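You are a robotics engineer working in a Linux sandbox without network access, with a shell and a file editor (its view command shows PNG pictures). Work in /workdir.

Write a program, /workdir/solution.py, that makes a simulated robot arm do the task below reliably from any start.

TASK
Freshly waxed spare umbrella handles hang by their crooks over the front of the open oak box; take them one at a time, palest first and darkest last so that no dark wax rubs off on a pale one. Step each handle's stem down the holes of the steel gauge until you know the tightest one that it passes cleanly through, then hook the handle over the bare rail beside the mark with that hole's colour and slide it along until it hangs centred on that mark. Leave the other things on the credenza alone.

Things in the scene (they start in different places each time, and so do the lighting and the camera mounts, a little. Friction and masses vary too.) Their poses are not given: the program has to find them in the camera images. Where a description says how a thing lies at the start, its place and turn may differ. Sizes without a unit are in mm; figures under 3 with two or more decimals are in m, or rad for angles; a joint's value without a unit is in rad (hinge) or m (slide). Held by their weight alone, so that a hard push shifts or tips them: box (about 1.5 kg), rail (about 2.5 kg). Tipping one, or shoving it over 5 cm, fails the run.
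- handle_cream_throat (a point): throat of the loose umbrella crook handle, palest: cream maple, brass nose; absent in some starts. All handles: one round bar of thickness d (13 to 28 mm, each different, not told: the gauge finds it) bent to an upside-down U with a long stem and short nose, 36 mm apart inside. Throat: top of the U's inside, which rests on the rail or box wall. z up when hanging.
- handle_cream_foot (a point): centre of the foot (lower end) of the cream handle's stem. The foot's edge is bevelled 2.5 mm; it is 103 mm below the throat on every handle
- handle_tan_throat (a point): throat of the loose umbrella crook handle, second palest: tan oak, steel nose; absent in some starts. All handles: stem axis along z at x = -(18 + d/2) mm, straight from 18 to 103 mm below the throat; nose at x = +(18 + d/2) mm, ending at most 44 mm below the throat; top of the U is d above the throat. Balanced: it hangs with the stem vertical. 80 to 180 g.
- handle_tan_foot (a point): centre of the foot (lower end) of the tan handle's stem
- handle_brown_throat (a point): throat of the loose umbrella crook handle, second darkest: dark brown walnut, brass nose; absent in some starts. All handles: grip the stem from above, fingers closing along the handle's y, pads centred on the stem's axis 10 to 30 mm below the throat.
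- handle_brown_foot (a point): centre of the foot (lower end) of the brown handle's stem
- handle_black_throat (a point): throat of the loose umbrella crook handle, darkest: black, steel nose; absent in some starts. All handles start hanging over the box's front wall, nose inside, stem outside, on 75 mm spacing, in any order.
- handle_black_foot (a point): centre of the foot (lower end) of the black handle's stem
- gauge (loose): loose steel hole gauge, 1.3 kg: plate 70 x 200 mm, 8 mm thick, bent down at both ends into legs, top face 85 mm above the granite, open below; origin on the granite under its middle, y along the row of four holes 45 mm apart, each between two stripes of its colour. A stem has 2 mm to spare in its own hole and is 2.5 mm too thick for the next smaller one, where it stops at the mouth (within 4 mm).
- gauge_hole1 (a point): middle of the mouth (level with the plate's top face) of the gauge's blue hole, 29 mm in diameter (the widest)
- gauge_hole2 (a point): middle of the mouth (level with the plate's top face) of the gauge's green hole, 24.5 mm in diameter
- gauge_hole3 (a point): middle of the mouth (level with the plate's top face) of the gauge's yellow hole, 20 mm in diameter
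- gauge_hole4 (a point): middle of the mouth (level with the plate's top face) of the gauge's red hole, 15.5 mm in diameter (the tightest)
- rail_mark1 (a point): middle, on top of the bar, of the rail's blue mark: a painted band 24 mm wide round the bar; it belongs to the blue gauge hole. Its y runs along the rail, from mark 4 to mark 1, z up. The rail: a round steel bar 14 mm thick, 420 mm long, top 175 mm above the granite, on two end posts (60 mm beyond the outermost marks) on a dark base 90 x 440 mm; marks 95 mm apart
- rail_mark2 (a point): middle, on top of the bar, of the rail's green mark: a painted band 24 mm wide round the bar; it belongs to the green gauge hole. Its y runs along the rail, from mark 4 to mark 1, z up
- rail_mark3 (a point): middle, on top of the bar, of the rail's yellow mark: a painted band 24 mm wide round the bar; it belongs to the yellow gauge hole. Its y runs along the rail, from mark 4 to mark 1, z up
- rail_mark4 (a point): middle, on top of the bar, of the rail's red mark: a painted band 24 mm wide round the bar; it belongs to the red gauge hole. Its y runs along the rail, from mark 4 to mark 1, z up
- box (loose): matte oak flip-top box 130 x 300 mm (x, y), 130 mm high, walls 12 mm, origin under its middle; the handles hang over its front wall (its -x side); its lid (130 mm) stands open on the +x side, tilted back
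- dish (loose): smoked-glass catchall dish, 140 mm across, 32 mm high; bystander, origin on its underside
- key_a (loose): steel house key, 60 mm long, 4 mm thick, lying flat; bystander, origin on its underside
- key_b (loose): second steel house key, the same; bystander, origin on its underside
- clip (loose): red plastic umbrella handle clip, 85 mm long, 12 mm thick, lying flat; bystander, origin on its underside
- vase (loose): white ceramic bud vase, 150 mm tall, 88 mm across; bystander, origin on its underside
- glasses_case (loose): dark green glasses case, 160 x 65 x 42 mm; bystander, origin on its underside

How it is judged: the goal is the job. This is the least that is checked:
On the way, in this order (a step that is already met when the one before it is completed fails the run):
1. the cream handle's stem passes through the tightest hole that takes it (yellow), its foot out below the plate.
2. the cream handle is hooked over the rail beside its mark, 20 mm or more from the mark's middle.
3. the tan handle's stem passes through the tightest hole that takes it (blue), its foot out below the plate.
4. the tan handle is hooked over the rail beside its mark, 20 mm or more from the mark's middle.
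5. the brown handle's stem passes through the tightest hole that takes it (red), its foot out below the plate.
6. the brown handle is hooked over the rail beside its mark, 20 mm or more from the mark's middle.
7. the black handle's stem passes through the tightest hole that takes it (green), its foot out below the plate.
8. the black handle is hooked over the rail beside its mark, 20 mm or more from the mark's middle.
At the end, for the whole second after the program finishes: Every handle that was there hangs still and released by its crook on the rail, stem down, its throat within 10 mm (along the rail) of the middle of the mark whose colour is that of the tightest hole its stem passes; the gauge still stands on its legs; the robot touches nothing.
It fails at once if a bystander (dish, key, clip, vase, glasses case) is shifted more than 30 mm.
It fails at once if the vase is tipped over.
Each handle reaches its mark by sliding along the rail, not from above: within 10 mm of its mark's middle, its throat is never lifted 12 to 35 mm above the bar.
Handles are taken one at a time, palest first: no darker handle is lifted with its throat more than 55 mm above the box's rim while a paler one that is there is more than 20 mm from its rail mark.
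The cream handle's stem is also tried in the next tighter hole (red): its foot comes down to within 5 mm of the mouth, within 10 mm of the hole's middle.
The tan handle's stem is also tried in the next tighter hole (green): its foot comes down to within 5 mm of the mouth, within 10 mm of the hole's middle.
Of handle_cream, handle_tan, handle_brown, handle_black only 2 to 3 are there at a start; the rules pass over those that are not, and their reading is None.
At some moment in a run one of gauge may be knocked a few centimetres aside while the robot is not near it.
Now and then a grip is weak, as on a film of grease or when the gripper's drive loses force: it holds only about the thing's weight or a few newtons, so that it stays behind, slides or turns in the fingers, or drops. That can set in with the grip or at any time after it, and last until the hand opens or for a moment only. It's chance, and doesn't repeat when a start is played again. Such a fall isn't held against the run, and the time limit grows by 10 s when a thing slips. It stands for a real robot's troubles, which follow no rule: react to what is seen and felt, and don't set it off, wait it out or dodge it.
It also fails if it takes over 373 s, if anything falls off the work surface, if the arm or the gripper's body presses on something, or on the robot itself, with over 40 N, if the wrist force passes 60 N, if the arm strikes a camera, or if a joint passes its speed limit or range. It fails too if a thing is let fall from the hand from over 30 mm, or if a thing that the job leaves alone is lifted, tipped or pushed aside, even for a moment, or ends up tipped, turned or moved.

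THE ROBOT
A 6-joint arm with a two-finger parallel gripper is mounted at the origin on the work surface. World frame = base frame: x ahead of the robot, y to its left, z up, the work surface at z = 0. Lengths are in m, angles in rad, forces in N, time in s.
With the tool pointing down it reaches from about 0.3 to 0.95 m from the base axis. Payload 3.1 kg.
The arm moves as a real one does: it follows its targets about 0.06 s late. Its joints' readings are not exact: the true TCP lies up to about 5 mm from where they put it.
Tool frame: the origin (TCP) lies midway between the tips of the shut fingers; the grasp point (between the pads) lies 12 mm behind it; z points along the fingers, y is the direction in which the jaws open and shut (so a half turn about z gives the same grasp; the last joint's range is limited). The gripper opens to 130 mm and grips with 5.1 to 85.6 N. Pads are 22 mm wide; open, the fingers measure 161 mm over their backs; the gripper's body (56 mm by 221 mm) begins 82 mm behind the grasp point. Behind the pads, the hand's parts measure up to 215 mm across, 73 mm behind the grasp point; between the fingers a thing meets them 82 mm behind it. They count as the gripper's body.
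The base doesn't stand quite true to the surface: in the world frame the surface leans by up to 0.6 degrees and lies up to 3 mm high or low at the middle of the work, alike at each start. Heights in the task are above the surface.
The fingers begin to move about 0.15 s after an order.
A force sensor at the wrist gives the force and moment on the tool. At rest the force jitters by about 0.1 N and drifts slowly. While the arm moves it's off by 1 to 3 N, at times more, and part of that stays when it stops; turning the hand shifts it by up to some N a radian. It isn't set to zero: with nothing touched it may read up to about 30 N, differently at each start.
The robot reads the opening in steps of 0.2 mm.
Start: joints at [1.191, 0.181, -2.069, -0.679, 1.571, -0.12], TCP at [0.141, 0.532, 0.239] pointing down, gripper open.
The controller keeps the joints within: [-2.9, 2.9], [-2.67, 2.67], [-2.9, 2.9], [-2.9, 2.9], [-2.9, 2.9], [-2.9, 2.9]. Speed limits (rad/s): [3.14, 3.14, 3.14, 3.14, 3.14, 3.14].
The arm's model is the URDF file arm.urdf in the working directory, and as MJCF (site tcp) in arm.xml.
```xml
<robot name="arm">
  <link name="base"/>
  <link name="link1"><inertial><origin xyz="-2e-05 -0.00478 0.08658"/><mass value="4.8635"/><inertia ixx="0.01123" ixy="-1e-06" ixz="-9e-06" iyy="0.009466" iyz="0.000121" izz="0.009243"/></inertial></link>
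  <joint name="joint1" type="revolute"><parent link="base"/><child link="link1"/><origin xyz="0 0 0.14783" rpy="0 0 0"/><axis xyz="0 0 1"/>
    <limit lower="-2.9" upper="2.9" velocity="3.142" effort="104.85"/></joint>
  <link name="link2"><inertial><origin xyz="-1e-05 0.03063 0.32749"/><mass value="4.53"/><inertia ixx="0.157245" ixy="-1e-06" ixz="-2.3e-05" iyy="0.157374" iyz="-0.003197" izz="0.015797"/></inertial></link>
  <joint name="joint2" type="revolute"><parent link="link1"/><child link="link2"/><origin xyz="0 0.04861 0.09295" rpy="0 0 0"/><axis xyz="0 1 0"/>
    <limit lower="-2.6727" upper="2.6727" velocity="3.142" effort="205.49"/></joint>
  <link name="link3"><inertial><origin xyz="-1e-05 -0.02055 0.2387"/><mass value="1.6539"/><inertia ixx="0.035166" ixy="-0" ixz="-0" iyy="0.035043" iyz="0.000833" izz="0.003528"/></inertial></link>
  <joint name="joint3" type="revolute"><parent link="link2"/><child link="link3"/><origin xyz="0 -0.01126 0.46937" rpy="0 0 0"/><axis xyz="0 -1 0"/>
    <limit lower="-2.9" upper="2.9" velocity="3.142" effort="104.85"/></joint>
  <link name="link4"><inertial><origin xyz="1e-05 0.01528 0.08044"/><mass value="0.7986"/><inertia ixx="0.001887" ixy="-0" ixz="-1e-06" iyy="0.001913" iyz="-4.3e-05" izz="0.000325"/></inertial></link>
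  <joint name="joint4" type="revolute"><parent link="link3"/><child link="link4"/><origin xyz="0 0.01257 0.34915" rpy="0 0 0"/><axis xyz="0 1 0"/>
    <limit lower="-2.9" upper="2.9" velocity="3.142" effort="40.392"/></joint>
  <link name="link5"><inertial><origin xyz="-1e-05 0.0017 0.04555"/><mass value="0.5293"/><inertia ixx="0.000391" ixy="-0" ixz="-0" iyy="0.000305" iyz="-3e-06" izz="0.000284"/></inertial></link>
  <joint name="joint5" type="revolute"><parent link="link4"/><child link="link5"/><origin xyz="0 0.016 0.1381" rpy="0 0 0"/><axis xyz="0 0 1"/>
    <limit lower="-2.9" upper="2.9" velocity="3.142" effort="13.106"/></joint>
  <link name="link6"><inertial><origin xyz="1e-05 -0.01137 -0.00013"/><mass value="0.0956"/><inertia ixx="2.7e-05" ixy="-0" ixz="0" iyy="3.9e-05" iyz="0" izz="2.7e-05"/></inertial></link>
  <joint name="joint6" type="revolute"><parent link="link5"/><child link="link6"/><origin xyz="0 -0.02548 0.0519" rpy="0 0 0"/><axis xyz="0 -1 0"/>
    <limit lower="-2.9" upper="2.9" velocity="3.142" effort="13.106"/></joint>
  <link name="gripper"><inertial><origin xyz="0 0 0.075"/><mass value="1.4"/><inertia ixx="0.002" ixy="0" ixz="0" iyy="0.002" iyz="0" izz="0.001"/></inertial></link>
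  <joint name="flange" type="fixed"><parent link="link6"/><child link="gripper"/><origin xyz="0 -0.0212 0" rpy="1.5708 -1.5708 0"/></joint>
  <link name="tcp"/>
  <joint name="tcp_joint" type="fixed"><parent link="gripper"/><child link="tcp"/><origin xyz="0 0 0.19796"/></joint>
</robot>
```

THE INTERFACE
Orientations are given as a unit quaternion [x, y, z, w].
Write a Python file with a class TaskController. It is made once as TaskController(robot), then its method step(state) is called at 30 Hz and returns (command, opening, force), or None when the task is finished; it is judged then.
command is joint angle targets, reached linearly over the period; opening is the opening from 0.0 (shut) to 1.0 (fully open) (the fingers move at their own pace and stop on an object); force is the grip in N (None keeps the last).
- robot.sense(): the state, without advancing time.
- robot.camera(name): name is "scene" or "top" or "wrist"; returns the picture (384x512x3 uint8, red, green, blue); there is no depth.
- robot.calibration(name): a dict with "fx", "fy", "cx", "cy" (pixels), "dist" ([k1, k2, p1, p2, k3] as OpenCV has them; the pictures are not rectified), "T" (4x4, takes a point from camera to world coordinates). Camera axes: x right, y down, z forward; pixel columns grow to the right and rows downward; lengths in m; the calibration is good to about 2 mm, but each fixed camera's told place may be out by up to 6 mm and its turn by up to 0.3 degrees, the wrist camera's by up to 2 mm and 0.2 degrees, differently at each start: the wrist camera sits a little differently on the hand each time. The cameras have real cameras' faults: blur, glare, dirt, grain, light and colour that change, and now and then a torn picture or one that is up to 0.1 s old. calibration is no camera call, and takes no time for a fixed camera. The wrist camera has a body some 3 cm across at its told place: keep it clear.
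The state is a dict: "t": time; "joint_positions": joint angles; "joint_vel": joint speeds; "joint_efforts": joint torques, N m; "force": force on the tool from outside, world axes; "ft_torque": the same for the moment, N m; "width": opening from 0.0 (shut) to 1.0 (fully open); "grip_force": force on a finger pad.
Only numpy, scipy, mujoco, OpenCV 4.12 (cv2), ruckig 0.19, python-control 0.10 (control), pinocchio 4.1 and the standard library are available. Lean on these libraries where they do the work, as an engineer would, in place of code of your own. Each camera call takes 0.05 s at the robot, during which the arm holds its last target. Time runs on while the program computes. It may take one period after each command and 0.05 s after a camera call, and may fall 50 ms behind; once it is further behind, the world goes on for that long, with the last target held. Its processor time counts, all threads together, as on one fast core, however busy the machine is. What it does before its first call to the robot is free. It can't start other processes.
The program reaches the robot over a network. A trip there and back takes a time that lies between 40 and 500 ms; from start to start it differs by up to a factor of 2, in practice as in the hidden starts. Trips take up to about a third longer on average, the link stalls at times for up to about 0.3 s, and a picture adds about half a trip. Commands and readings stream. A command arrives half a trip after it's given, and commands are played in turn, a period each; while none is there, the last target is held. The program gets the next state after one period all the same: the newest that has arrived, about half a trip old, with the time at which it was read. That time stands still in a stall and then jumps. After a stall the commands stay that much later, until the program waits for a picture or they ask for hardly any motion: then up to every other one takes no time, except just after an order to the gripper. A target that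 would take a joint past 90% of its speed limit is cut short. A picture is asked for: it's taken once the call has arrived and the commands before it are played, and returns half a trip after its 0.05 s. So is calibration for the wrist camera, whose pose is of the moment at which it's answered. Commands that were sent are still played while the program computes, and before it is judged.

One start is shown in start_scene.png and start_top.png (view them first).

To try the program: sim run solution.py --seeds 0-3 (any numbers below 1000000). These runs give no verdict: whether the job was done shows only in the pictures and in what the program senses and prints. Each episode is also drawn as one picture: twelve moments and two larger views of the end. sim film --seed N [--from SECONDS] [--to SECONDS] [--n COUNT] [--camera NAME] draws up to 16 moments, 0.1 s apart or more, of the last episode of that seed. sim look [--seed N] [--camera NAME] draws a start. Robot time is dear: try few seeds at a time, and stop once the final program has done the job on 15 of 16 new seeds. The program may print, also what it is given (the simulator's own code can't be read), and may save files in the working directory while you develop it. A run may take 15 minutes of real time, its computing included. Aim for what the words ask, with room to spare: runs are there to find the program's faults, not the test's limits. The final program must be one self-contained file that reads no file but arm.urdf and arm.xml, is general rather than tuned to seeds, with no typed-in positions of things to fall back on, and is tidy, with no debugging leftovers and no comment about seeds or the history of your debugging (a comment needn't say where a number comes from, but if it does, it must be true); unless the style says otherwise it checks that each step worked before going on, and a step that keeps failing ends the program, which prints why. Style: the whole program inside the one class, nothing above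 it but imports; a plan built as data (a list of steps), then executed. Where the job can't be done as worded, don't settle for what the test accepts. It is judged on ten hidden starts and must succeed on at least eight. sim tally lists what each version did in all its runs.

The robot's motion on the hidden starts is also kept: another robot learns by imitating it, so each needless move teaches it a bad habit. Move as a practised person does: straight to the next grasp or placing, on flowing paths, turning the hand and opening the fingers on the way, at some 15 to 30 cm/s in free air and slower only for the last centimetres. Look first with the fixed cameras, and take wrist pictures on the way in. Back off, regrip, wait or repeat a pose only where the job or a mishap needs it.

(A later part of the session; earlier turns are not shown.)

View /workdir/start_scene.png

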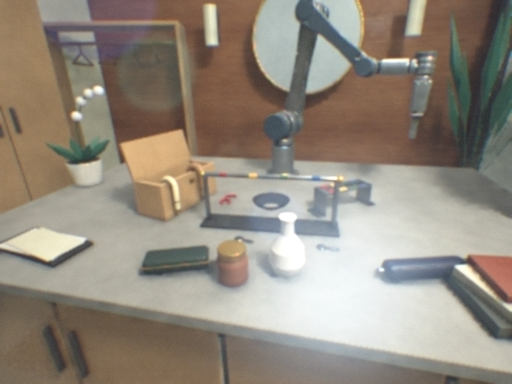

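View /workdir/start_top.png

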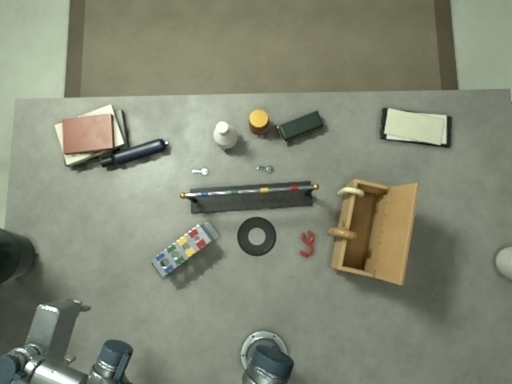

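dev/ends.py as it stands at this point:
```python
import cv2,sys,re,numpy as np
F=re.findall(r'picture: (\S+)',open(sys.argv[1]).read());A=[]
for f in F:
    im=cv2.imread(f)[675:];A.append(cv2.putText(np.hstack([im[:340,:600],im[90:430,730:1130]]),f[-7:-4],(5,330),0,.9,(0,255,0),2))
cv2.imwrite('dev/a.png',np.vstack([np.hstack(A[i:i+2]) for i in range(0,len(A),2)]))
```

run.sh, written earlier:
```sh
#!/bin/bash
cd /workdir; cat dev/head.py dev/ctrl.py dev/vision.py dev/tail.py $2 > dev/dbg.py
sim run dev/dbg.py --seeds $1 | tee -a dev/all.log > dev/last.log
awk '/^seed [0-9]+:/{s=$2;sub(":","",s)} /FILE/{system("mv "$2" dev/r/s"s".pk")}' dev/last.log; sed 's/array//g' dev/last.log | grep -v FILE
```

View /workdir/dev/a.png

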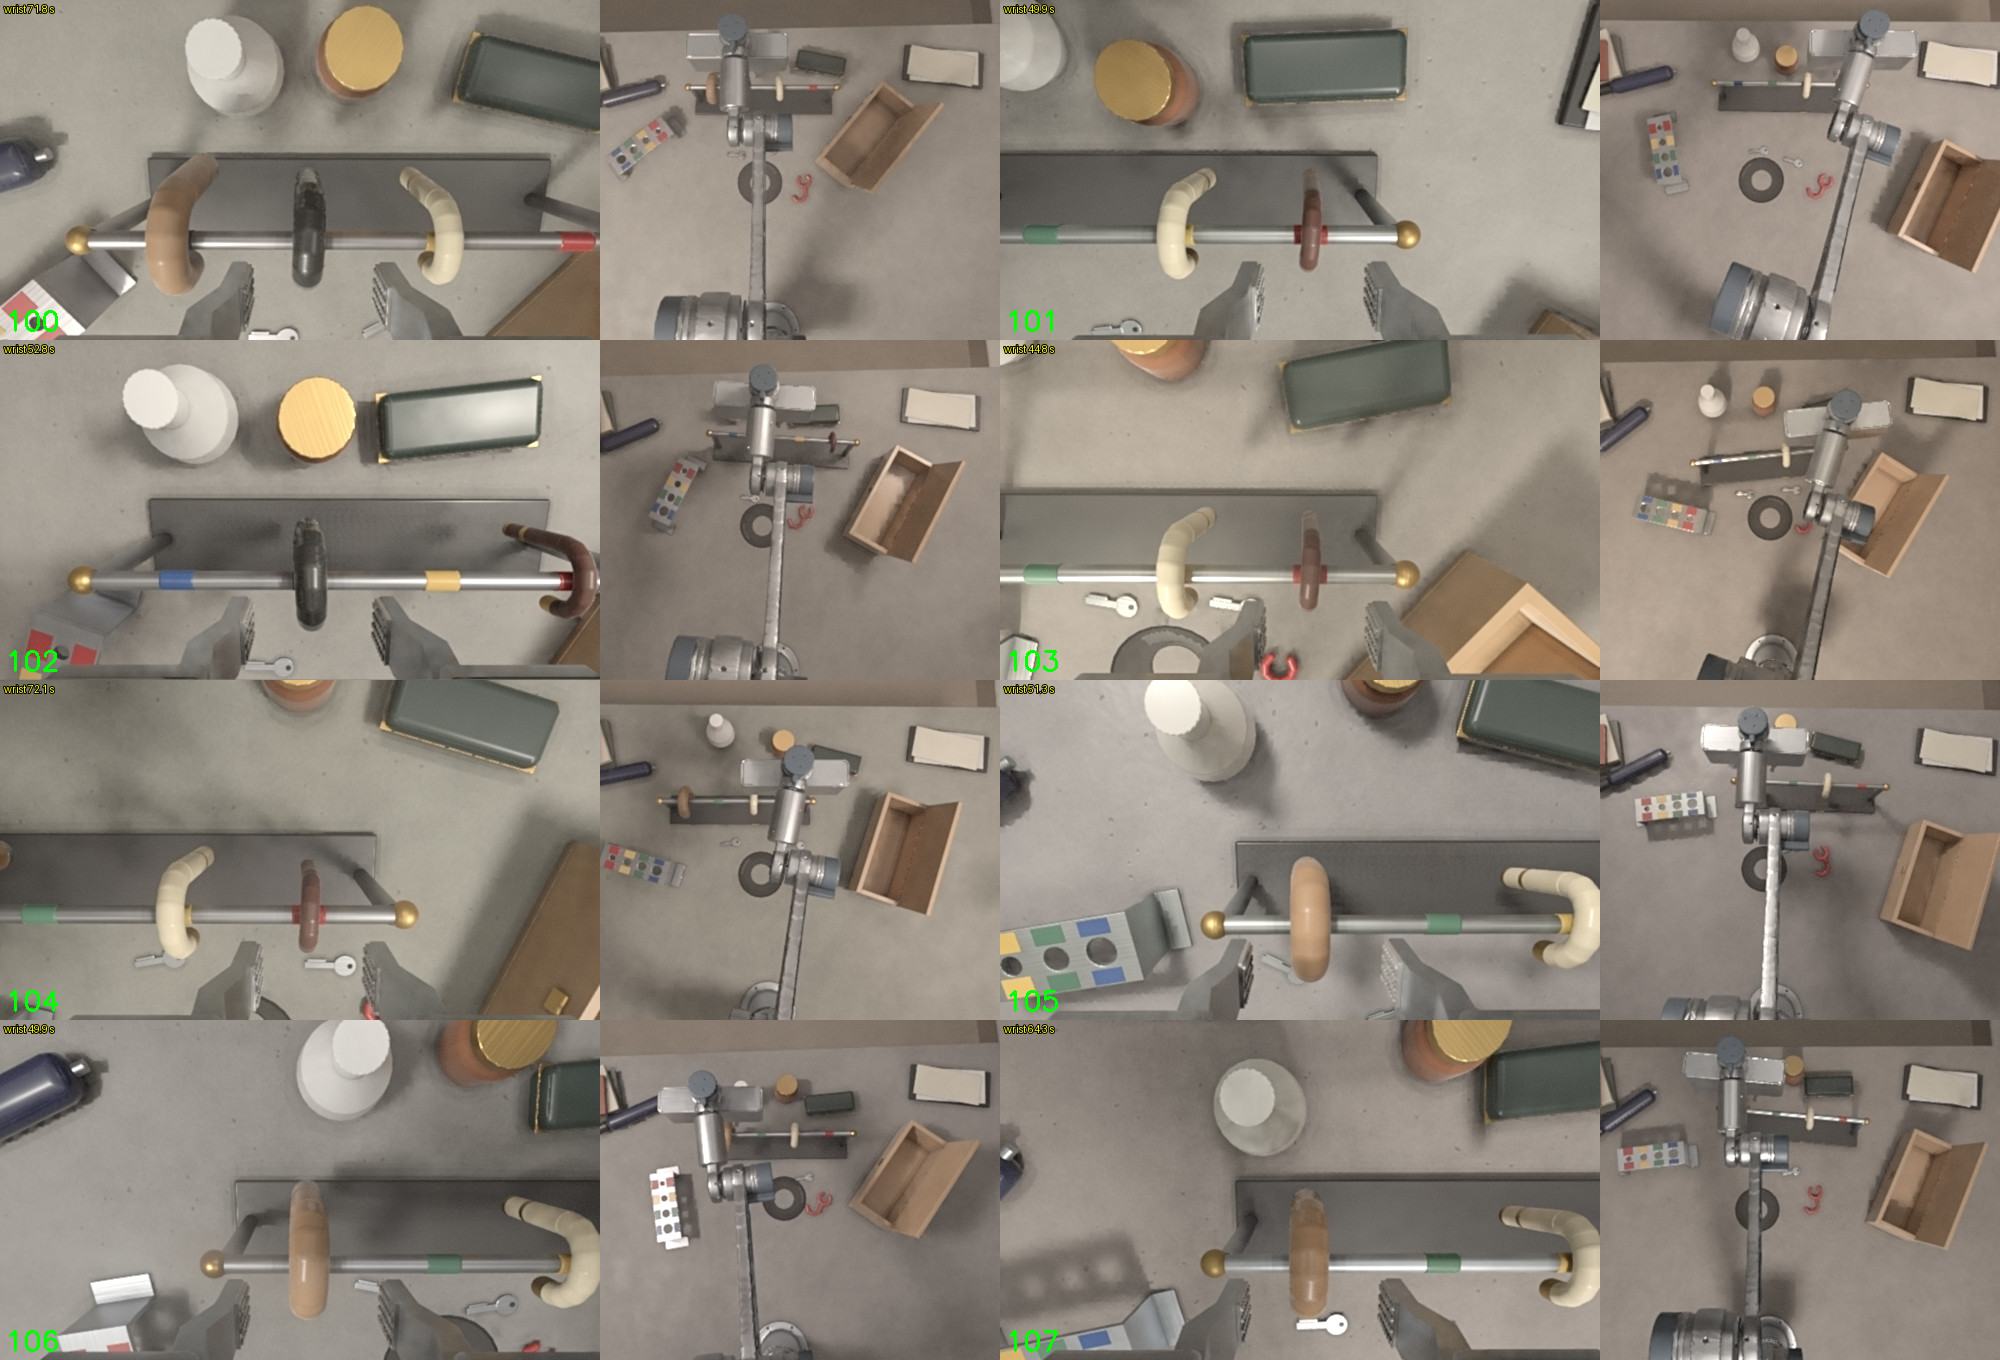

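```bash
cd /workdir && sim run solution.py --seeds 108-115 | tee dev/final2.log; python dev/ends.py dev/final2.log
```

```text
seed 108: ran (75.34 s, 1.25 s of it while the program computed)
  peaks (forces smoothed over 0.04 s; joint_speed as a share of its limit): {'wrist_N': 18.44, 'joint_speed': 0.41}
  printed:
    handle 1: the tightest hole it passes is yellow
    handle 1: hangs 1.5 mm from the middle of its mark
    handle 2: the tightest hole it passes is blue
    handle 2: hangs 1.5 mm from the middle of its mark
    handle 3: the tightest hole it passes is green
    handle 3: hangs 0.0 mm from the middle of its mark
    Done: every handle hangs on its mark.
seed 109: ran (66.8 s, 1.65 s of it while the program computed)
  peaks (forces smoothed over 0.04 s; joint_speed as a share of its limit): {'wrist_N': 11.43, 'joint_speed': 0.65}
  printed:
    handle 1: the tightest hole it passes is blue
    handle 1: hangs 2.0 mm from the middle of its mark
    handle 2: the tightest hole it passes is red
    handle 2: hangs 1.0 mm from the middle of its mark
    handle 3: the tightest hole it passes is green
    handle 3: hangs 0.5 mm from the middle of its mark
    Done: every handle hangs on its mark.
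seed 110: ran (75.98 s, 1.22 s of it while the program computed)
  peaks (forces smoothed over 0.04 s; joint_speed as a share of its limit): {'wrist_N': 16.65, 'joint_speed': 0.63}
  printed:
    handle 1: the tightest hole it passes is yellow
    handle 1: hangs 0.0 mm from the middle of its mark
    handle 2: the tightest hole it passes is red
    handle 2: hangs 1.5 mm from the middle of its mark
    handle 3: the tightest hole it passes is green
    handle 3: hangs 0.5 mm from the middle of its mark
    Done: every handle hangs on its mark.
seed 111: ran (53.33 s, 0.86 s of it while the program computed)
  peaks (forces smoothed over 0.04 s; joint_speed as a share of its limit): {'wrist_N': 15.68, 'joint_speed': 0.42}
  printed:
    handle 1: the tightest hole it passes is yellow
    handle 1: hangs 2.0 mm from the middle of its mark
    handle 2: the tightest hole it passes is blue
    handle 2: hangs 1.0 mm from the middle of its mark
    Done: every handle hangs on its mark.
seed 112: ran (73.6 s, 1.24 s of it while the program computed)
  peaks (forces smoothed over 0.04 s; joint_speed as a share of its limit): {'wrist_N': 27.74, 'joint_speed': 0.58}
  printed:
    handle 1: the tightest hole it passes is yellow
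    handle 1: hangs 1.0 mm from the middle of its mark
    handle 2: the tightest hole it passes is blue
    handle 2: hangs 4.5 mm from the middle of its mark
    handle 3: the tightest hole it passes is green
    handle 3: hangs 0.5 mm from the middle of its mark
    Done: every handle hangs on its mark.
seed 113: ran (71.06 s, 1.44 s of it while the program computed)
  peaks (forces smoothed over 0.04 s; joint_speed as a share of its limit): {'wrist_N': 14.02, 'joint_speed': 0.52}
  printed:
    handle 1: the tightest hole it passes is yellow
    handle 1: hangs 0.0 mm from the middle of its mark
    handle 2: the tightest hole it passes is red
    handle 2: hangs 3.0 mm from the middle of its mark
    handle 3: the tightest hole it passes is green
    handle 3: hangs 0.5 mm from the middle of its mark
    Done: every handle hangs on its mark.
seed 114: ran (15.68 s, 2.33 s of it while the program computed)
  peaks (forces smoothed over 0.04 s; joint_speed as a share of its limit): {'wrist_N': 0.56, 'joint_speed': 0.01}
  printed:
    2.0 s, survey: the box is not seen
    4.3 s, survey: the box is not seen
    6.3 s, survey: the box is not seen
    8.4 s, survey: the box is not seen
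    10.2 s, survey: the box is not seen
    12.3 s, survey: the box is not seen
    14.2 s, survey: the box is not seen
    Stopped: survey cannot be done: the box is not seen
seed 115: ran (73.09 s, 1.32 s of it while the program computed)
  peaks (forces smoothed over 0.04 s; joint_speed as a share of its limit): {'wrist_N': 14.23, 'joint_speed': 0.5}
  printed:
    handle 1: the tightest hole it passes is yellow
    handle 1: hangs 0.0 mm from the middle of its mark
    handle 2: the tightest hole it passes is blue
    handle 2: hangs 3.0 mm from the middle of its mark
    handle 3: the tightest hole it passes is red
    handle 3: hangs 2.5 mm from the middle of its mark
    Done: every handle hangs on its mark.
seed 108 drawn, picture: /workdir/pics/film_66_108.png
seed 109 drawn, picture: /workdir/pics/film_66_109.png
seed 110 drawn, picture: /workdir/pics/film_66_110.png
seed 111 drawn, picture: /workdir/pics/film_66_111.png
seed 112 drawn, picture: /workdir/pics/film_66_112.png
seed 113 drawn, picture: /workdir/pics/film_66_113.png
seed 114 drawn, picture: /workdir/pics/film_66_114.png
seed 115 drawn, picture: /workdir/pics/film_66_115.png
8 run
```

View /workdir/dev/a.png

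View /workdir/pics/film_66_114.png

```bash
cd /workdir && grep -n "    def " solution.py; grep -n "is not seen" solution.py; cat dev/run.sh; ls dev dev/r
```

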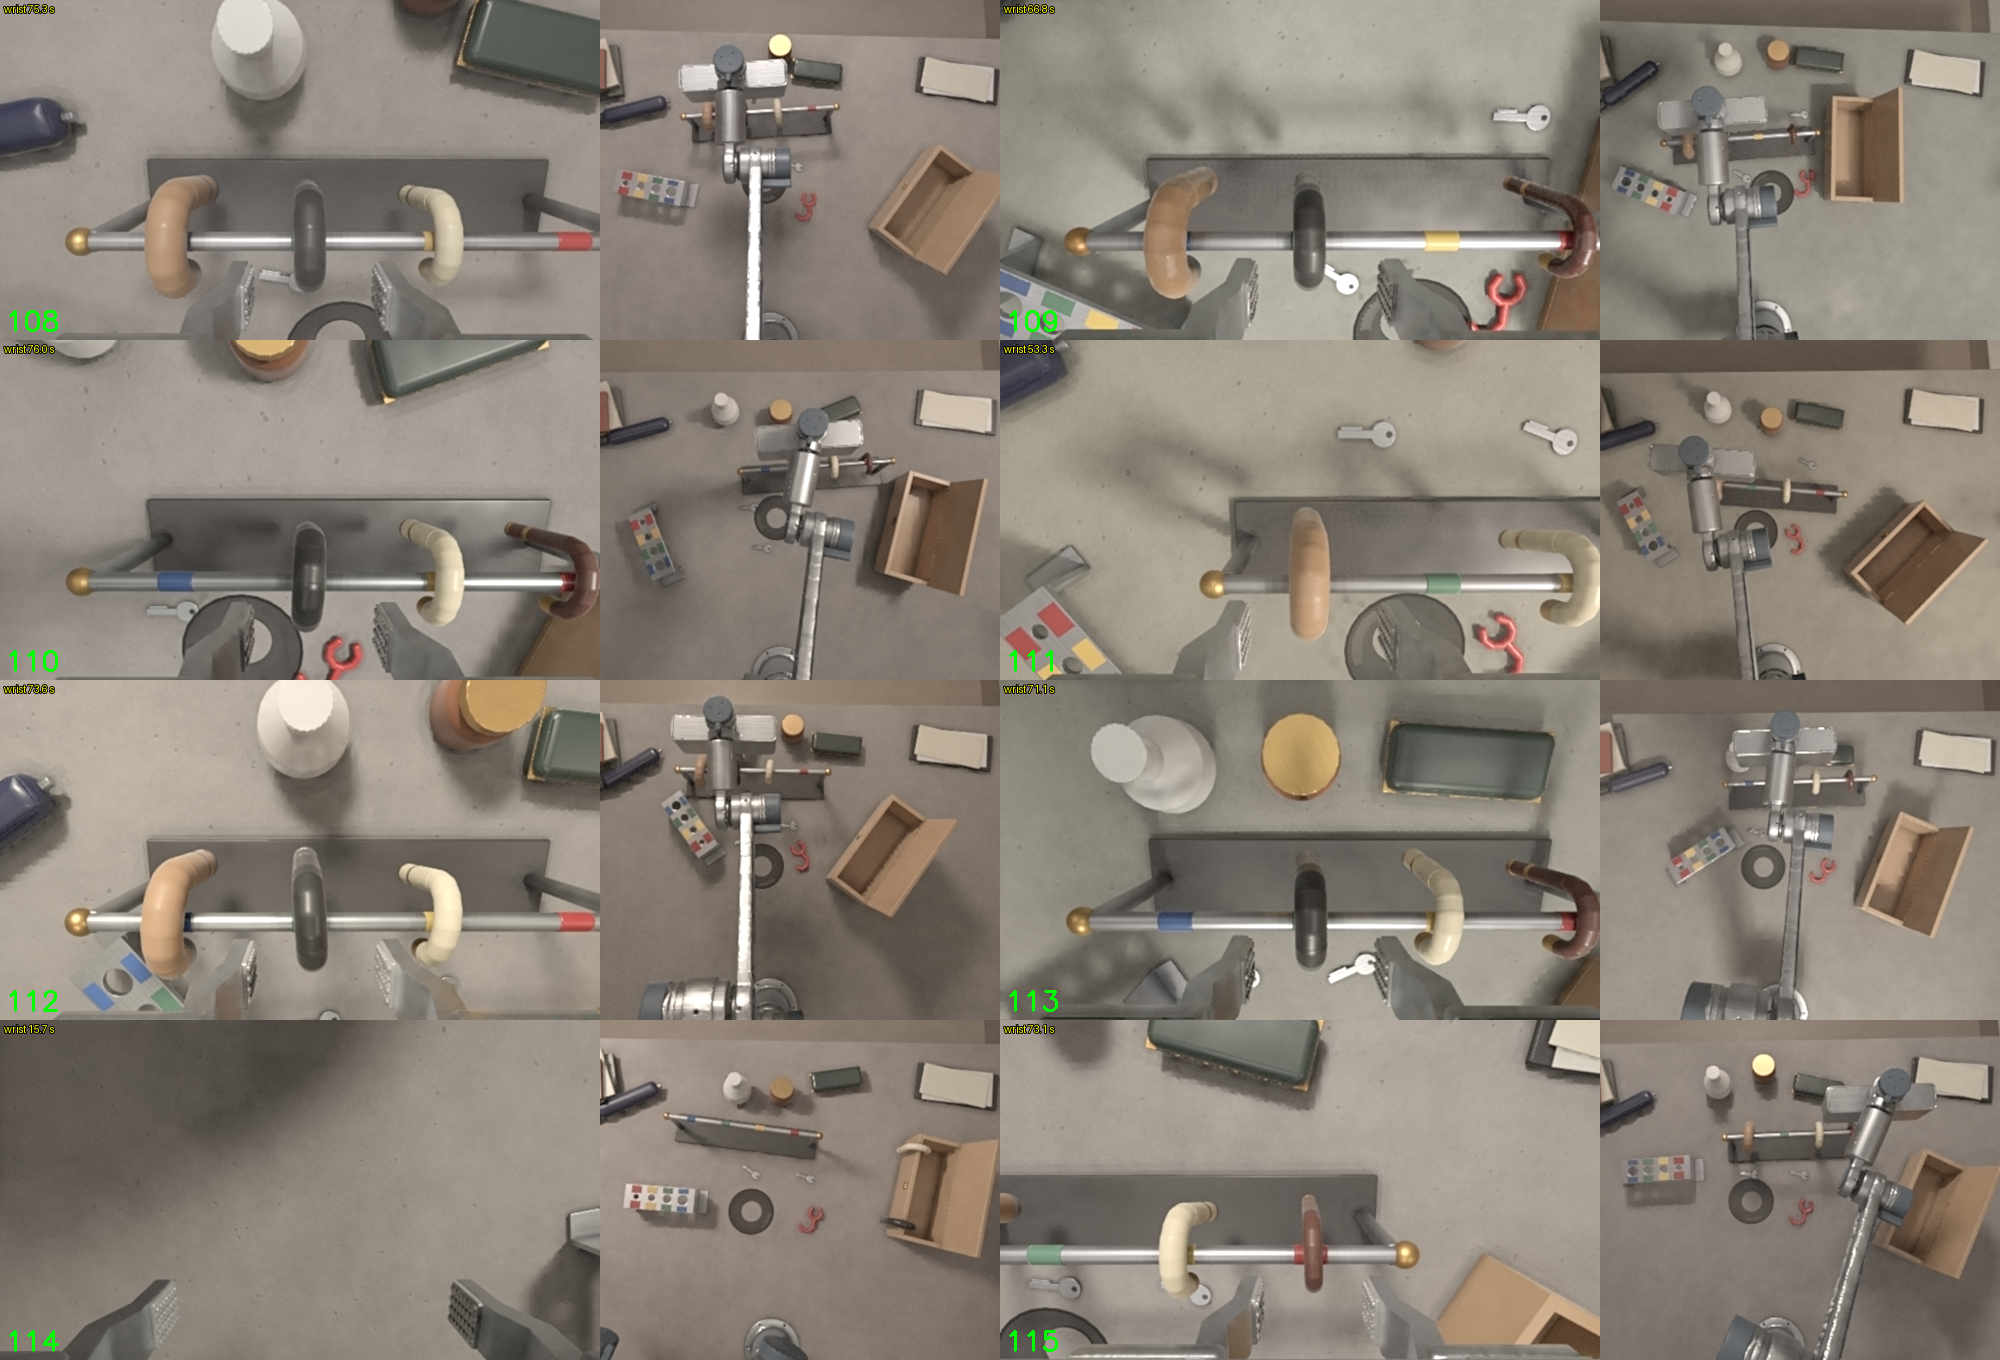

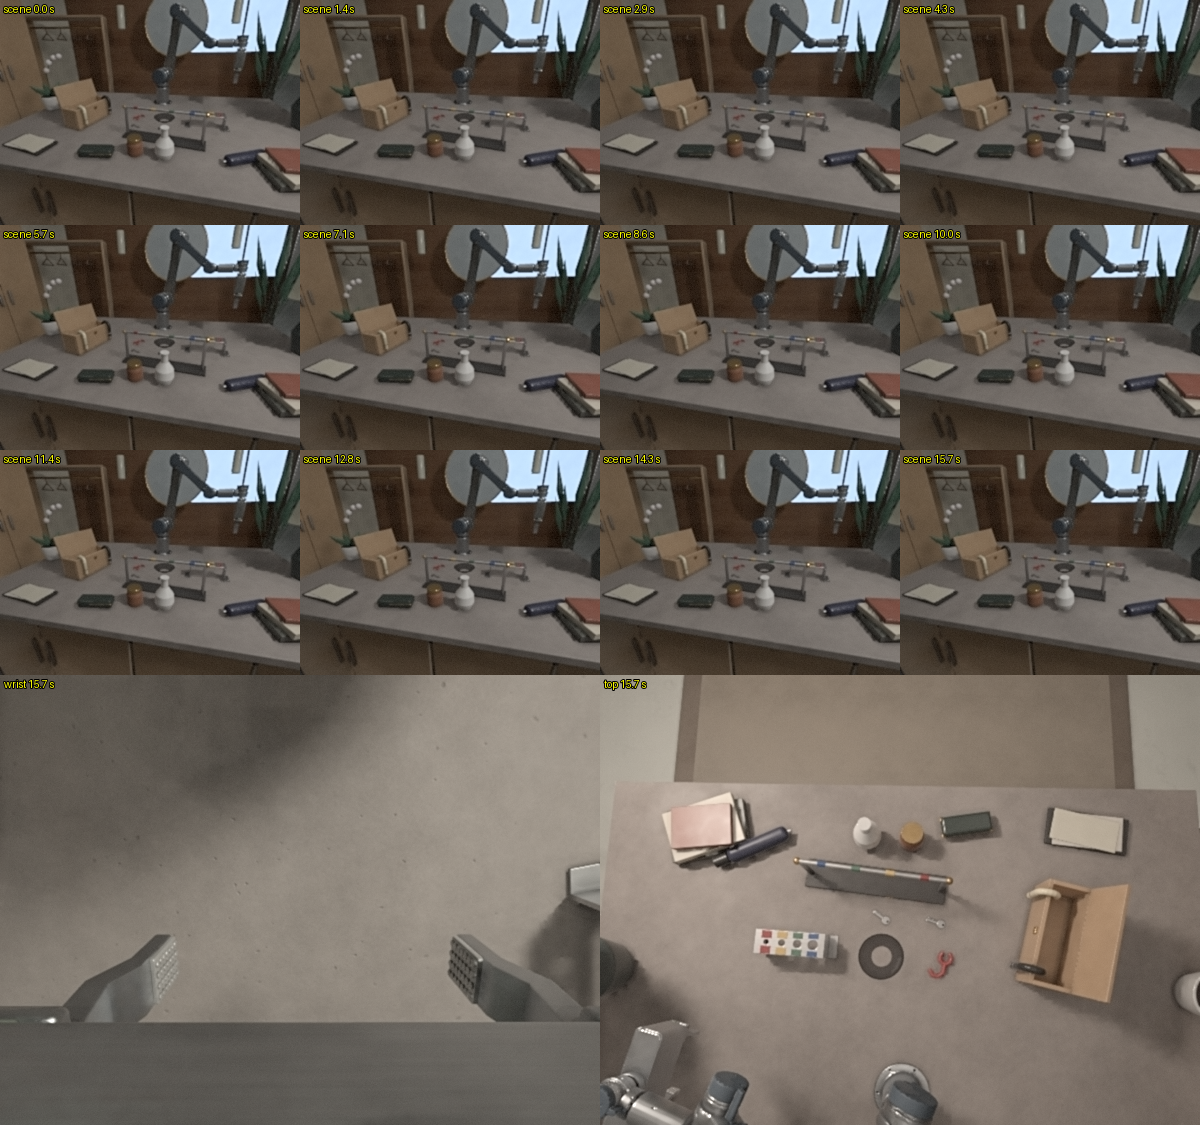

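```text
56:    def __init__(self, robot):
76:    def step(self, state):
89:    def run(self):
99:    def execute(self, plan):
118:    def survey(self):
130:    def sort_handles(self):
144:    def paleness(handle):
149:    def take(self, handle):
163:    def measure(self, handle):
190:    def pass_through(self, handle, hole):
204:    def stop_at_mouth(self, handle, hole):
216:    def hook(self, handle):
242:    def slide(self, handle):
252:    def release(self, handle):
262:    def settle(self, handle):
280:    def regrip(self, *then):
287:    def learn_slide(self, handle, early):
295:    def set_down(self, handle):
313:    def hang_askew(self, handle):
326:    def recover(self, handle):
334:    def find_fallen(self, handle):
343:    def pick_up(self, handle):
369:    def move_to_room(self, handle, lie):
395:    def grip_lying(self, handle, lie, grasp, width):
407:    def put(self, pose):
416:    def close(self, handle, expected, meanwhile=None):
433:    def let_go(self, room=JAW_ROOM):
438:    def lost(self):
441:    def weak(self):
446:    def fixed_view(self, name):
449:    def wrist_view(self, calm=0.13):
456:    def hand_view(self, image):
468:    def look_at_box(self):
477:    def track_rail(self, view):
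483:    def look_for(self, handle):
499:    def watch_gauge(self):
505:    def track_gauge(self, view):
512:    def check_grip(self, view, handle):
533:    def on_wall(self, y):
536:    def on_bar(self, y):
541:    def hanging(self, handle):
544:    def likely_hole(self, handle):
547:    def beside_mark(self, mark):
551:    def over_bar(self, handle, y):
558:    def clear_height(self):
562:    def turn_against(self, pose, direction):
566:    def over_box(self, y):
569:    def over_hole(self, handle, hole, height, short=0.0):
577:    def hand_for(self, handle, T):
581:    def raised(pose, height):
585:    def at_height(pose, z):
588:    def route(self, goal, speed=FAST):
598:    def floor_grasp(self, point, heading, lean):
605:    def crook_grasp(self, lie, d):
609:    def clearance(self, pose, opening):
624:    def has_room(self, pose, opening, margin=1):
637:    def hand(self, q=None):
645:    def width(self):
648:    def pose_of(self, T, near=None):
655:    def solve(self, pose, q):
667:    def profile(self, length, speed):
675:    def travel(self, *legs):
700:    def lower(self, bottom, speed, patience):
728:    def wait(self, seconds):
731:    def until(self, condition, seconds):
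740:    def frame(pose):
752:    def apply(T, points):
757:    def wrap(angle):
761:    def unit(v):
765:    def grid(*axes):
769:    def reachable(points):
772:    def edges(self, lines, spacing):
782:    def rectangle(x0, x1, y0, y1, z):
786:    def gauge_edges(self):
796:    def box_edges(self, spacing):
800:    def spine(self, d):
808:    def stem_point(self, d, depth):
811:    def placed(self, T, model):
814:    def outline(self, view, T, d, part=np.r_[0:12:2, 12:23]):
822:    def make_view(self, image, lens, T, hidden=None):
836:    def project(view, points):
845:    def on_plane(view, pixels, z):
853:    def sample(image, pixels):
859:    def edge_pixels(self, view, points, along):
864:    def edge_score(self, view, points, along, soft=0.02):
874:    def fit_edges(self, view, model, pose, reaches=(6, 3, 2)):
891:            def misfit(p):
900:    def hue_maps(view, hues, narrow):
908:    def climb(self, score, pose, steps, rounds=3):
917:    def best_climb(self, score, poses, count, steps):
924:    def find_painted(self, view, xs, ys, z, gap, model):
932:        def paint(poses):
941:        def score(poses):
958:    def find_gauge(self, view):
962:    def find_rail(self, view):
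966:    def find_box(self, top, side):
983:        def cover(poses):
988:        def score(poses, view=top):
1005:    def fit_box(self, view, box):
1012:        def best(poses, part):
1024:    def find_handles(self, view, box):
1031:        def colour(points):
1043:    def fit_rail(self, view, rail):
1052:        def paint(poses, maps):
1057:        def straightness(poses):
1074:    def find_on_bar(self, view, handle):
1081:    def stem_score(self, view, T, d):
1086:        def arcs(*heights):
1094:    def grip(self, d, slip):
1100:    def fit_slip(self, view, handle, slides, trust):
1102:        def score(slips):
1111:    def lying(self, lie):
1115:    def find_lying(self, view, d):
1126:        def changed(lies):
1130:        def score(lies):
1136:    def lying_score(self, view, lies, d):
1139:    def fit_lying(self, view, lie, d):
1145:    def clutter(self, spots, radius):
1153:    def bare_spots(self):
1160:    def lands_on_something(self, pose, opening):
126:                return f"the {name} is not seen", self.survey
227:            return "the rail is not seen from close by", self.hook
340:            return "it is not seen lying on the granite", self.find_fallen
354:            return "it is not seen from close by", self.find_fallen, self.pick_up
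#!/bin/bash
cd /workdir; cat dev/head.py dev/ctrl.py dev/vision.py dev/tail.py $2 > dev/dbg.py
sim run dev/dbg.py --seeds $1 | tee -a dev/all.log > dev/last.log
awk '/^seed [0-9]+:/{s=$2;sub(":","",s)} /FILE/{system("mv "$2" dev/r/s"s".pk")}' dev/last.log; sed 's/array//g' dev/last.log | grep -v FILE
dev:
a.png
a.py
all.log
b.png
b.py
build.sh
c.png
ctrl.py
d.png
d0
dbg.py
det.py
det2.py
dips.py
drop.py
e.py
ed.py
ends.py
f.sh
fall.py
final1.log
final2.log
head.py
held.py
hung.py
l
last.log
lg.py
m.py
p1.pk
probe0.py
probe1.py
r
r1
run.sh
tail.py
trk.py
u.py
vision.py

dev/r:
s0.pk
s1.pk
s10.pk
s11.pk
s12.pk
s13.pk
s14.pk
s15.pk
s16.pk
s17.pk
s18.pk
s19.pk
s2.pk
s20.pk
s21.pk
s22.pk
s3.pk
s4.pk
s5.pk
s6.pk
s7.pk
s8.pk
s9.pk
```

```bash
cd /workdir && sed -n 10,147p solution.py; sed -n 446,476p solution.py; sed -n 765,772p solution.py; sed -n 822,835p solution.py; sed -n 905,1042p solution.py; cat dev/det2.py dev/u.py; ls dev/l dev/d0| head -50; sim look --seed 114 --camera top; sim look --seed 114 --camera scene
```

```text

class TaskController:
    """Gauges umbrella handles, palest first, and hangs each on its mark on the rail.

    A pose is [x, y, z, yaw, pitch, roll]. The hand's frame lies at the TCP with z up the fingers
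    and x away from the wrist camera, so a handle that is held properly has the hand's axes.
    """

    DT = 1 / 30

    # Hand
    SPAN = 0.130
    PAD_BACK = 0.012
    PAD_GIVE = 0.001
    JAW_ROOM = 0.034
    GRIP_FORCE = 70.0
    TOOL_TO_HAND = np.diag([-1.0, 1.0, -1.0, 1.0])

    # Handle, measured from its throat
    CROOK = 0.018
    STEM = 0.103
    GRIP_DEPTH = 0.017
    THICKNESSES = np.arange(0.0135, 0.028, 0.0015)

    # Gauge and rail, from the widest hole to the tightest
    COLOURS = ("blue", "green", "yellow", "red")
    HUES = np.radians([215, 130, 45, 0])
    HOLE_SIZE = np.array([0.029, 0.0245, 0.020, 0.0155])
    HOLE_Y = 0.045 * np.array([1.5, 0.5, -0.5, -1.5])
    MARK_Y = 0.095 * np.array([1.5, 0.5, -0.5, -1.5])
    PLATE_TOP = 0.085
    BAR_TOP = 0.175
    BAR_RADIUS = 0.007

    # Box
    RIM = 0.130
    WALL_X = -0.059

    # Motion
    FAST = 0.30
    NEAR = 0.12
    LOOK_Z = 0.285
    CARRY_Z = 0.31
    SLIP_MARGIN = 0.01
    TRIES = 7

    def __init__(self, robot):
        cv2.setNumThreads(1)
        self.robot = robot
        self.model = mujoco.MjModel.from_xml_path("arm.xml")
        self.data = mujoco.MjData(self.model)
        self.state = robot.sense()
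        self.q = np.array(self.state["joint_positions"], float)
        self.pose = self.pose_of(self.hand(), near=self.q[0] - self.q[5] + np.pi)
        self.lenses = {name: robot.calibration(name) for name in ("top", "scene", "wrist")}
        self.mount = np.linalg.inv(self.hand()) @ self.lenses["wrist"]["T"]
        self.opening = self.SPAN
        self.forces = []
        self.home = self.pose.copy()
        self.box = self.gauge = self.rail = self.first_view = None
        self.handles = []
        self.held = None
        self.faltered = False  # the grip is suspect until it has been looked at
        self.asides = []  # where the camera has seen the middle of the jaws, sideways
        self.program = self.run()

    def step(self, state):
        self.state = state
        self.forces = self.forces[-14:] + [np.array(state["force"])]
        self.faltered |= self.weak()
        try:
            next(self.program)
        except StopIteration:
            return None
        self.q = self.solve(self.pose, self.q)
        return self.q, self.opening / self.SPAN, self.GRIP_FORCE

    # ------------------------------------------------------------------ plan

    def run(self):
        """Looks the scene over, then builds the plan for the handles that are there and executes it."""
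        plan = [(self.survey, None), (self.sort_handles, None)]
        if (yield from self.execute(plan)):
            plan = [(action, handle) for handle in self.handles
                    for action in (self.take, self.measure, self.hook, self.slide, self.release)]
            plan.append((self.settle, self.handles[-1]))
            if (yield from self.execute(plan)):
                print("Done: every handle hangs on its mark.")

    def execute(self, plan):
        """Runs (action, handle) steps. An action that fails returns why, and the actions that make up for it."""
        failures = {}
        while plan:
            action, handle = plan.pop(0)
            fault = yield from (action(handle) if handle else action())
            if fault:
                why, *remedy = fault
                label = action.__name__ + (f" ({handle.name})" if handle else "")
                failures[label] = failures.get(label, 0) + 1
                print(f"{self.state['t']:.1f} s, {label}: {why}")
                if failures[label] >= self.TRIES or not remedy:
                    print(f"Stopped: {label} cannot be done: {why}")
                    return False
                plan[:0] = [(cure, handle) for cure in remedy]
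        return True

    # ------------------------------------------------------------------ steps

    def survey(self):
        """Finds the box, the gauge and the rail with the fixed cameras."""
        yield
        top, side = self.fixed_view("top"), self.fixed_view("scene")
        found = {"box": self.find_box(top, side), "gauge": self.find_gauge(top), "rail": self.find_rail(top)}
        for name, least in (("box", 0.35), ("gauge", 0.33), ("rail", 0.42)):
            if found[name][1] < least:
                yield from self.wait(1.0)
                return f"the {name} is not seen", self.survey
        self.box, self.gauge, self.rail = (pose for pose, _ in found.values())
        self.first_view = top

    def sort_handles(self):
        """Looks into the box on the way in and lists its handles, palest first."""
        self.opening = 0.06
        yield from self.travel(*self.route(self.over_box(0)))
        seen = (yield from self.look_at_box())[:3]
        if len(seen) < 2:
            return "fewer than two handles are seen", self.sort_handles
        self.handles = sorted(seen, key=self.paleness, reverse=True)
        for i, handle in enumerate(self.handles):
            handle.name, handle.in_sight = f"handle {i + 1}", i == 0
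            handle.hole, handle.on_rail = None, False
        self.rail[2] = self.gauge[2] = self.box[2]

    @staticmethod
    def paleness(handle):
        """Pale woods rank by brightness; dark ones by redness, since black can shine as much as brown."""
        red, green, _ = handle.shade
        return (1, green) if green > 0.56 else (0, red / green)
    def fixed_view(self, name):
        return self.make_view(self.robot.camera(name), self.lenses[name], self.lenses[name]["T"])

    def wrist_view(self, calm=0.13):
        """A wrist picture with the hand at rest and its own parts masked."""
        yield from self.wait(calm)
        image = self.robot.camera("wrist")
        self.state = self.robot.sense()
        return self.hand_view(image)

    def hand_view(self, image):
        in_hand = SimpleNamespace(T=self.mount, lens=self.lenses["wrist"])
        hidden = np.zeros(image.shape[:2], np.float32)
        half = self.width() / 2
        finger = np.vstack([self.grid([-x, x], [half, half + y], [z])
                            for x, y, z in ((0.011, 0.013, -0.001), (0.014, 0.022, 0.035), (0.014, 0.04, 0.06))])
        for part in (finger, finger * (1, -1, 1), self.grid([-0.03, 0.03], [-0.12, 0.12], [0.087])):
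            cv2.fillConvexPoly(hidden, cv2.convexHull(self.project(in_hand, part).astype(np.int32)), 1)
        view = self.make_view(image, in_hand.lens, self.hand() @ self.mount, hidden)
        view.hand = self.hand()
        return view

    def look_at_box(self):
        view = yield from self.wrist_view()
        box, match = self.fit_box(view, self.box)
        if match < 0.35:
            return []
        self.box = box
        found = self.find_handles(view, box)
        return found

    def grid(*axes):
        return np.stack(np.meshgrid(*axes, indexing="ij"), -1).reshape(-1, len(axes)).astype(float)

    @staticmethod
    def reachable(points):
        return (np.abs(np.hypot(points[:, 0], points[:, 1]) - 0.58) < 0.3) & (points[:, 0] > 0)

    def edges(self, lines, spacing):
    def make_view(self, image, lens, T, hidden=None):
        """A picture, cleared of haze and balanced so that the granite is grey, with its gradients."""
        rgb = cv2.GaussianBlur(image.astype(np.float32), (0, 0), 0.8)
        rgb += 4 - 0.75 * np.percentile(rgb[::2, ::2].min(2), 0.2)
        rgb = np.maximum(rgb, 1).astype(np.float32)
        sample = rgb[100:290:4, ::4].reshape(-1, 3)
        rgb /= np.median(sample / sample.mean(1, keepdims=True), axis=0)
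        tone = np.sqrt(rgb / np.median(sample))
        gx, gy = (cv2.Sobel(tone, cv2.CV_32F, i, 1 - i, scale=1 / 8) for i in (1, 0))
        seen = np.ones(image.shape[:2], np.float32) if hidden is None else 1 - hidden
        tensor = np.dstack([(gx * gx).sum(2), (gx * gy).sum(2), (gy * gy).sum(2), seen])
        return SimpleNamespace(rgb=rgb, tone=tone, tensor=tensor, seen=seen, lens=lens, T=np.array(T))

    @staticmethod
        turns = [(float(np.cos(hue)), float(np.sin(hue))) for hue in hues]
        return [np.maximum(u * c + v * s - narrow * np.abs(v * c - u * s), 0) for c, s in turns]

    def climb(self, score, pose, steps, rounds=3):
        """Best-scoring pose on ever finer grids about this one, and its score."""
        spread = self.grid(*[np.arange(-2, 3) * step if step else [0] for step in steps])
        for i in range(rounds):
            poses = pose + spread / 2 ** i
            scores = score(poses)
            pose = poses[scores.argmax()]
        return pose, scores.max()

    def best_climb(self, score, poses, count, steps):
        """The best result of climbing from the `count` best of these poses."""
        starts = poses[np.argsort(-score(poses))[:count]]
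        return max((self.climb(score, pose, steps) for pose in starts), key=lambda found: found[1])

    # ------------------------------------------------------------------ finding things

    def find_painted(self, view, xs, ys, z, gap, model):
        """Pose and score of a row of patches in the four colours, with bare metal `gap` to either side.

        A patch shows its hue, and is darker than the metal in the colour channel that its paint absorbs.
        """
        maps = [np.dstack([np.sqrt(np.minimum(hue, 0.5)), -np.log(view.rgb[..., channel])])
                for hue, channel in zip(self.hue_maps(view, self.HUES, 1.0), (0, 0, 2, 2))]

        def paint(poses):
            T, contrast = self.frame(poses), []
            for signs, y in zip(maps, ys):
                spots = self.grid([y, y - gap, y + gap], xs, [z])[:, [1, 0, 2]]
                value = self.sample(signs, self.project(view, self.apply(T, spots))).reshape(len(T), 3, -1, 2)
                rise = np.clip(value[:, 0] - value[:, 1:].max(1), -0.5, 0.6)
                contrast.append(rise.mean(1) @ (1, 0.6))
            return (np.mean(contrast, 0) + np.sort(contrast, 0)[:2].mean(0)) / 2

        def score(poses):
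            return paint(poses) + 0.5 * self.edge_score(view, *self.placed(self.frame(poses), model))

        finalists = []
        turns = self.grid([0], [0], [0], np.radians(np.arange(0, 360, 1.5)))
        for i in (0, 2, 3):
            size = view.lens["fx"] * 0.005 / (view.T[2, 3] - z)
            hue = maps[i][..., 0]
            blobs = cv2.GaussianBlur(hue, (0, 0), size) - cv2.GaussianBlur(hue, (0, 0), 3 * size)
            rows, cols = np.nonzero(blobs == cv2.dilate(blobs, np.ones((7, 7))))
            spots = self.on_plane(view, np.c_[cols, rows], z)
            best = np.argsort(-blobs[rows, cols] * view.seen[rows, cols] * self.reachable(spots))[:16]
            arm = self.apply(self.frame(turns), [[xs[-1], ys[i], z]])[:, 0]
            guesses = np.vstack([np.c_[spot - arm, turns[:, 3]] for spot in spots[best]])
            finalists += list(guesses[np.argsort(-paint(guesses))[:3]])
        return max((self.climb(score, pose, (0.003, 0.003, 0, 0.02), 2) for pose in finalists), key=lambda f: f[1])

    def find_gauge(self, view):
        return self.find_painted(view, [-0.024, 0.024], self.HOLE_Y, self.PLATE_TOP, 0.0225,
                                 [part[::3] for part in self.gauge_edges()])

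    def find_rail(self, view):
        base = self.edges(self.rectangle(-0.045, 0.045, -0.22, 0.22, 0.008), 0.03)
        return self.find_painted(view, [0], self.MARK_Y, self.BAR_TOP - self.BAR_RADIUS, 0.022, base)

    def find_box(self, top, side):
        """Pose and score of the box: a rim and a lid within a large patch of oak."""
        size = round(top.lens["fx"] * 0.12 / top.T[2, 3])
        warmth = -np.diff(cv2.GaussianBlur(top.tone, (0, 0), 1.5), axis=2)
        warmth = cv2.morphologyEx(warmth, cv2.MORPH_TOPHAT, np.ones((2 * size, 2 * size)))
        oak = np.maximum(warmth - np.median(warmth[::4, ::4], axis=(0, 1)), 0).min(2)
        pixels = self.grid(np.arange(0, oak.shape[1], 6), np.arange(0, oak.shape[0], 6))
        spots = self.on_plane(top, pixels, self.RIM)
        amount = self.sample(cv2.blur(oak, (size, size)), pixels) * self.reachable(spots)
        oak = np.minimum(oak / (0.5 * float(amount.max()) + 1e-6), 1)
        lid = [(0.065, -0.15, 0.135), (0.098, -0.15, 0.255), (0.098, 0.15, 0.255), (0.065, 0.15, 0.135)]
        model = [np.vstack(pair) for pair in zip(self.box_edges(0.03), self.edges(list(zip(lid, lid[1:])), 0.025))]
        row = np.linspace(-0.14, 0.14, 5)
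        body = np.vstack([self.grid([-0.055, 0, 0.055], row, [self.RIM]), self.grid([0.085], row, [0.22])])
        around = np.vstack([self.grid([-0.12], row, [self.RIM / 2]), self.grid([0.13], row, [0.25]),
                            self.grid([-0.05, 0, 0.05], [-0.19, 0.19], [self.RIM])])

        def cover(poses):
            T = self.frame(poses)
            inside, outside = (self.sample(oak, self.project(top, self.apply(T, p))).mean(1) for p in (body, around))
            return inside - outside

        def score(poses, view=top):
            return self.edge_score(view, *self.placed(self.frame(poses), model))

        guesses = np.array([(x, y, 0, yaw) for x, y, _ in spots[np.argsort(-amount)[:80]]
                            for yaw in np.radians(np.arange(0, 360, 15))])
        rough, _ = self.climb(cover, guesses[cover(guesses).argmax()], (0.01, 0.01, 0, 0.08))
        flipped, _ = self.climb(cover, rough + (0, 0, 0, np.pi), (0.03, 0.03, 0, 0.08))
        shifts = np.arange(-0.03, 0.031, 0.005)
        finalists = []
        for guess in (rough, flipped):
            poses = guess + self.grid(shifts, shifts, [0], np.arange(-0.2, 0.21, 0.04))
            for pose in poses[np.argsort(-score(poses))[:4]]:
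                pose, from_top = self.climb(score, pose, (0.002, 0.002, 0, 0.015), 2)
                _, from_side = self.climb(lambda p: score(p, side), pose, (0.004, 0.004, 0.004, 0), 1)
                finalists.append((pose, (from_top + from_side + cover(pose[None])[0]) / 3))
        return max(finalists, key=lambda f: f[1])

    def fit_box(self, view, box):
        """Refines the box's pose on a wrist picture: first across its front wall, then along it and in height."""
        model = self.box_edges(0.008)
        sill = self.edges([((-0.065, -0.15, 0), (-0.065, 0.15, 0))], 0.02)
        front = (model[0][:, 0] < 0) & (np.abs(model[1][:, 1]) > 0.5)
        ends = np.abs(model[1][:, 0]) > 0.5

        def best(poses, part):
            return poses[self.edge_score(view, *self.placed(self.frame(poses), part)).argmax()]

        across = np.r_[self.frame(box)[:3, 0], 0]
        moves = self.grid(np.arange(-0.03, 0.03, 0.001), np.arange(-0.1, 0.1, 0.007)) @ [across, (0, 0, 0, 1)]
        box = best(box + moves, [np.vstack([a[front][::2], b]) for a, b in zip(model, sill)])
        along = np.r_[self.frame(box)[:3, 1], 0]
        sight = np.r_[self.unit(view.T[:3, 3] - self.apply(self.frame(box), (self.WALL_X, 0, self.RIM))), 0]
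        moves = self.grid(np.arange(-0.03, 0.03, 0.001), np.arange(-0.01, 0.011, 0.002)) @ [along, sight]
        box = best(box + moves, [a[ends] for a in model])
        return self.fit_edges(view, model, box, (3, 2))

    def find_handles(self, view, box):
        """What hangs over the box's front wall, clearest first: place, thickness, and colour against the oak."""
        ys = np.arange(-0.125, 0.1251, 0.001)
        T = self.frame(box) @ self.frame(self.grid([self.WALL_X], ys, [self.RIM + 0.001]))
        scores = np.array([self.edge_score(view, *self.outline(view, T, d)) for d in self.THICKNESSES])
        found, bare = [], np.ones(len(ys), bool)

        def colour(points):
            return np.median(self.sample(view.rgb, self.project(view, points)), axis=0)

        while scores.max() > 0.3:
            size, i = np.unravel_index(scores.argmax(), scores.shape)
            d = self.THICKNESSES[size]
            crown = np.vstack([self.spine(d)[0][15:23] + (0, side * d / 4, 0) for side in (-1, 0, 1)])
            found.append((ys[i], d, colour(self.apply(T[i], crown))))
            scores[:, np.abs(ys - ys[i]) < 0.055] = 0
            bare &= np.abs(ys - ys[i]) > 0.02
        return [SimpleNamespace(y=y, d=d, shade=rgb / colour(T[bare, :3, 3])) for y, d, rgb in found]

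exec(open('dev/det.py').read().split('for n,im,c in I')[0])
for n,im,c in I:
    v=s.make_view(im,c,c['T']);v.im=im;b=s.find_box(v,v);R.append((b[1],b[0][3]%6.283))
    A.append(cv2.putText(zoom(v,1,90,125,450,325,s,s.apply(s.frame(b[0]),s.box_edges(.03)[0])),n,(3,15),0,.5,(0,255,0)))
R=np.array(R);o=np.argsort(R[:,0]);print([(I[i][0],R[i].round(2)) for i in o[:8]],np.sort(R[:,1])[[0,1,-2,-1]]);grid([A[i] for i in o[:12]],4)
import pickle,numpy as np,cv2
np.set_printoptions(precision=4,suppress=True,linewidth=170)
def proj(c,P):
    T=c['T'];p=(np.asarray(P)-T[:3,3])@T[:3,:3];x=p[...,0]/p[...,2];y=p[...,1]/p[...,2];r=x*x+y*y
    k=1+c['dist'][0]*r+c['dist'][1]*r*r
    return np.stack([c['fx']*x*k+c['cx'],c['fy']*y*k+c['cy']],-1)
def ortho(im,c,z,xr=(.2,.8),yr=(-.55,.55),s=.002):
    X,Y=np.meshgrid(np.arange(*xr,s),np.arange(*yr,s),indexing='ij')
    return cv2.remap(im,proj(c,np.stack([X,Y,X*0+z],-1)).astype('f4'),None,cv2.INTER_CUBIC)
def grid(ims,c,f='dev/a.png'):
    ims=list(ims)
    while len(ims)%c: ims.append(np.zeros_like(ims[0]))
    cv2.imwrite(f,np.vstack([np.hstack(ims[i:i+c]) for i in range(0,len(ims),c)])[...,::-1])
def load(i): return pickle.load(open(f'dev/d0/s{i}.pk','rb'))
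import glob,mujoco,time
def ctl():
    g={};exec(''.join(open(f'dev/{n}.py').read() for n in('head','ctrl','vision')),g)
    s=g['TaskController'].__new__(g['TaskController']);s.model=mujoco.MjModel.from_xml_path('arm.xml');s.data=mujoco.MjData(s.model);s.note=lambda *a:None;return s
def views(s,seed,cam='wrist'):
    s.lenses,s.mount,P,s.L=pickle.load(open(f'dev/r/s{seed}.pk','rb'))
    for n,im,st,sn in P:
        if n!=cam: continue
        s.state=st;s.box,s.gauge,s.rail,s.handles=pickle.loads(sn)
        if cam!='wrist':
            v=s.make_view(im,s.lenses[n],s.lenses[n]['T']);v.im=im;v.t=st['t'];yield v;continue
        v=s.hand_view(im);v.im=im;v.t=st['t'];p=v.hand[:2,3]
        v.at='gauge' if v.hand[2,3]<.23 else 'box' if abs(s.wrap(np.arctan2(v.hand[1,0],v.hand[0,0])-s.box[3]))<.15 else 'rail'
        v.h=min([h for h in s.handles],key=lambda h:abs(h.d-s.width())) if .005<s.width()<.03 else None
        yield v
def zoom(v,k,x0,y0,x1,y1,s=None,*pts):
    im=cv2.resize(v.im[y0:y1,x0:x1],None,fx=k,fy=k,interpolation=cv2.INTER_CUBIC)
    for P,c in zip(pts,((255,0,255),(0,255,0),(0,255,255))):
        for p in s.project(v,P): cv2.circle(im,tuple(int(round(x)) for x in (p-(x0,y0)+.5)*k-.5),1,c,-1)
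    return im
dev/d0:
s0.pk
s1.pk
s10.pk
s11.pk
s2.pk
s3.pk
s4.pk
s5.pk
s6.pk
s7.pk
s8.pk
s9.pk

dev/l:
t500.png
t501.png
t502.png
t503.png
t504.png
t505.png
t506.png
t507.png
t508.png
t509.png
t510.png
t511.png
t512.png
t513.png
t514.png
t515.png
t516.png
t517.png
t518.png
t519.png
t520.png
t521.png
t522.png
t523.png
t524.png
t525.png
t526.png
t527.png
t528.png
t529.png
t530.png
t531.png
t532.png
t533.png
t534.png
picture: /workdir/pics/look_69.png
picture: /workdir/pics/look_70.png
```

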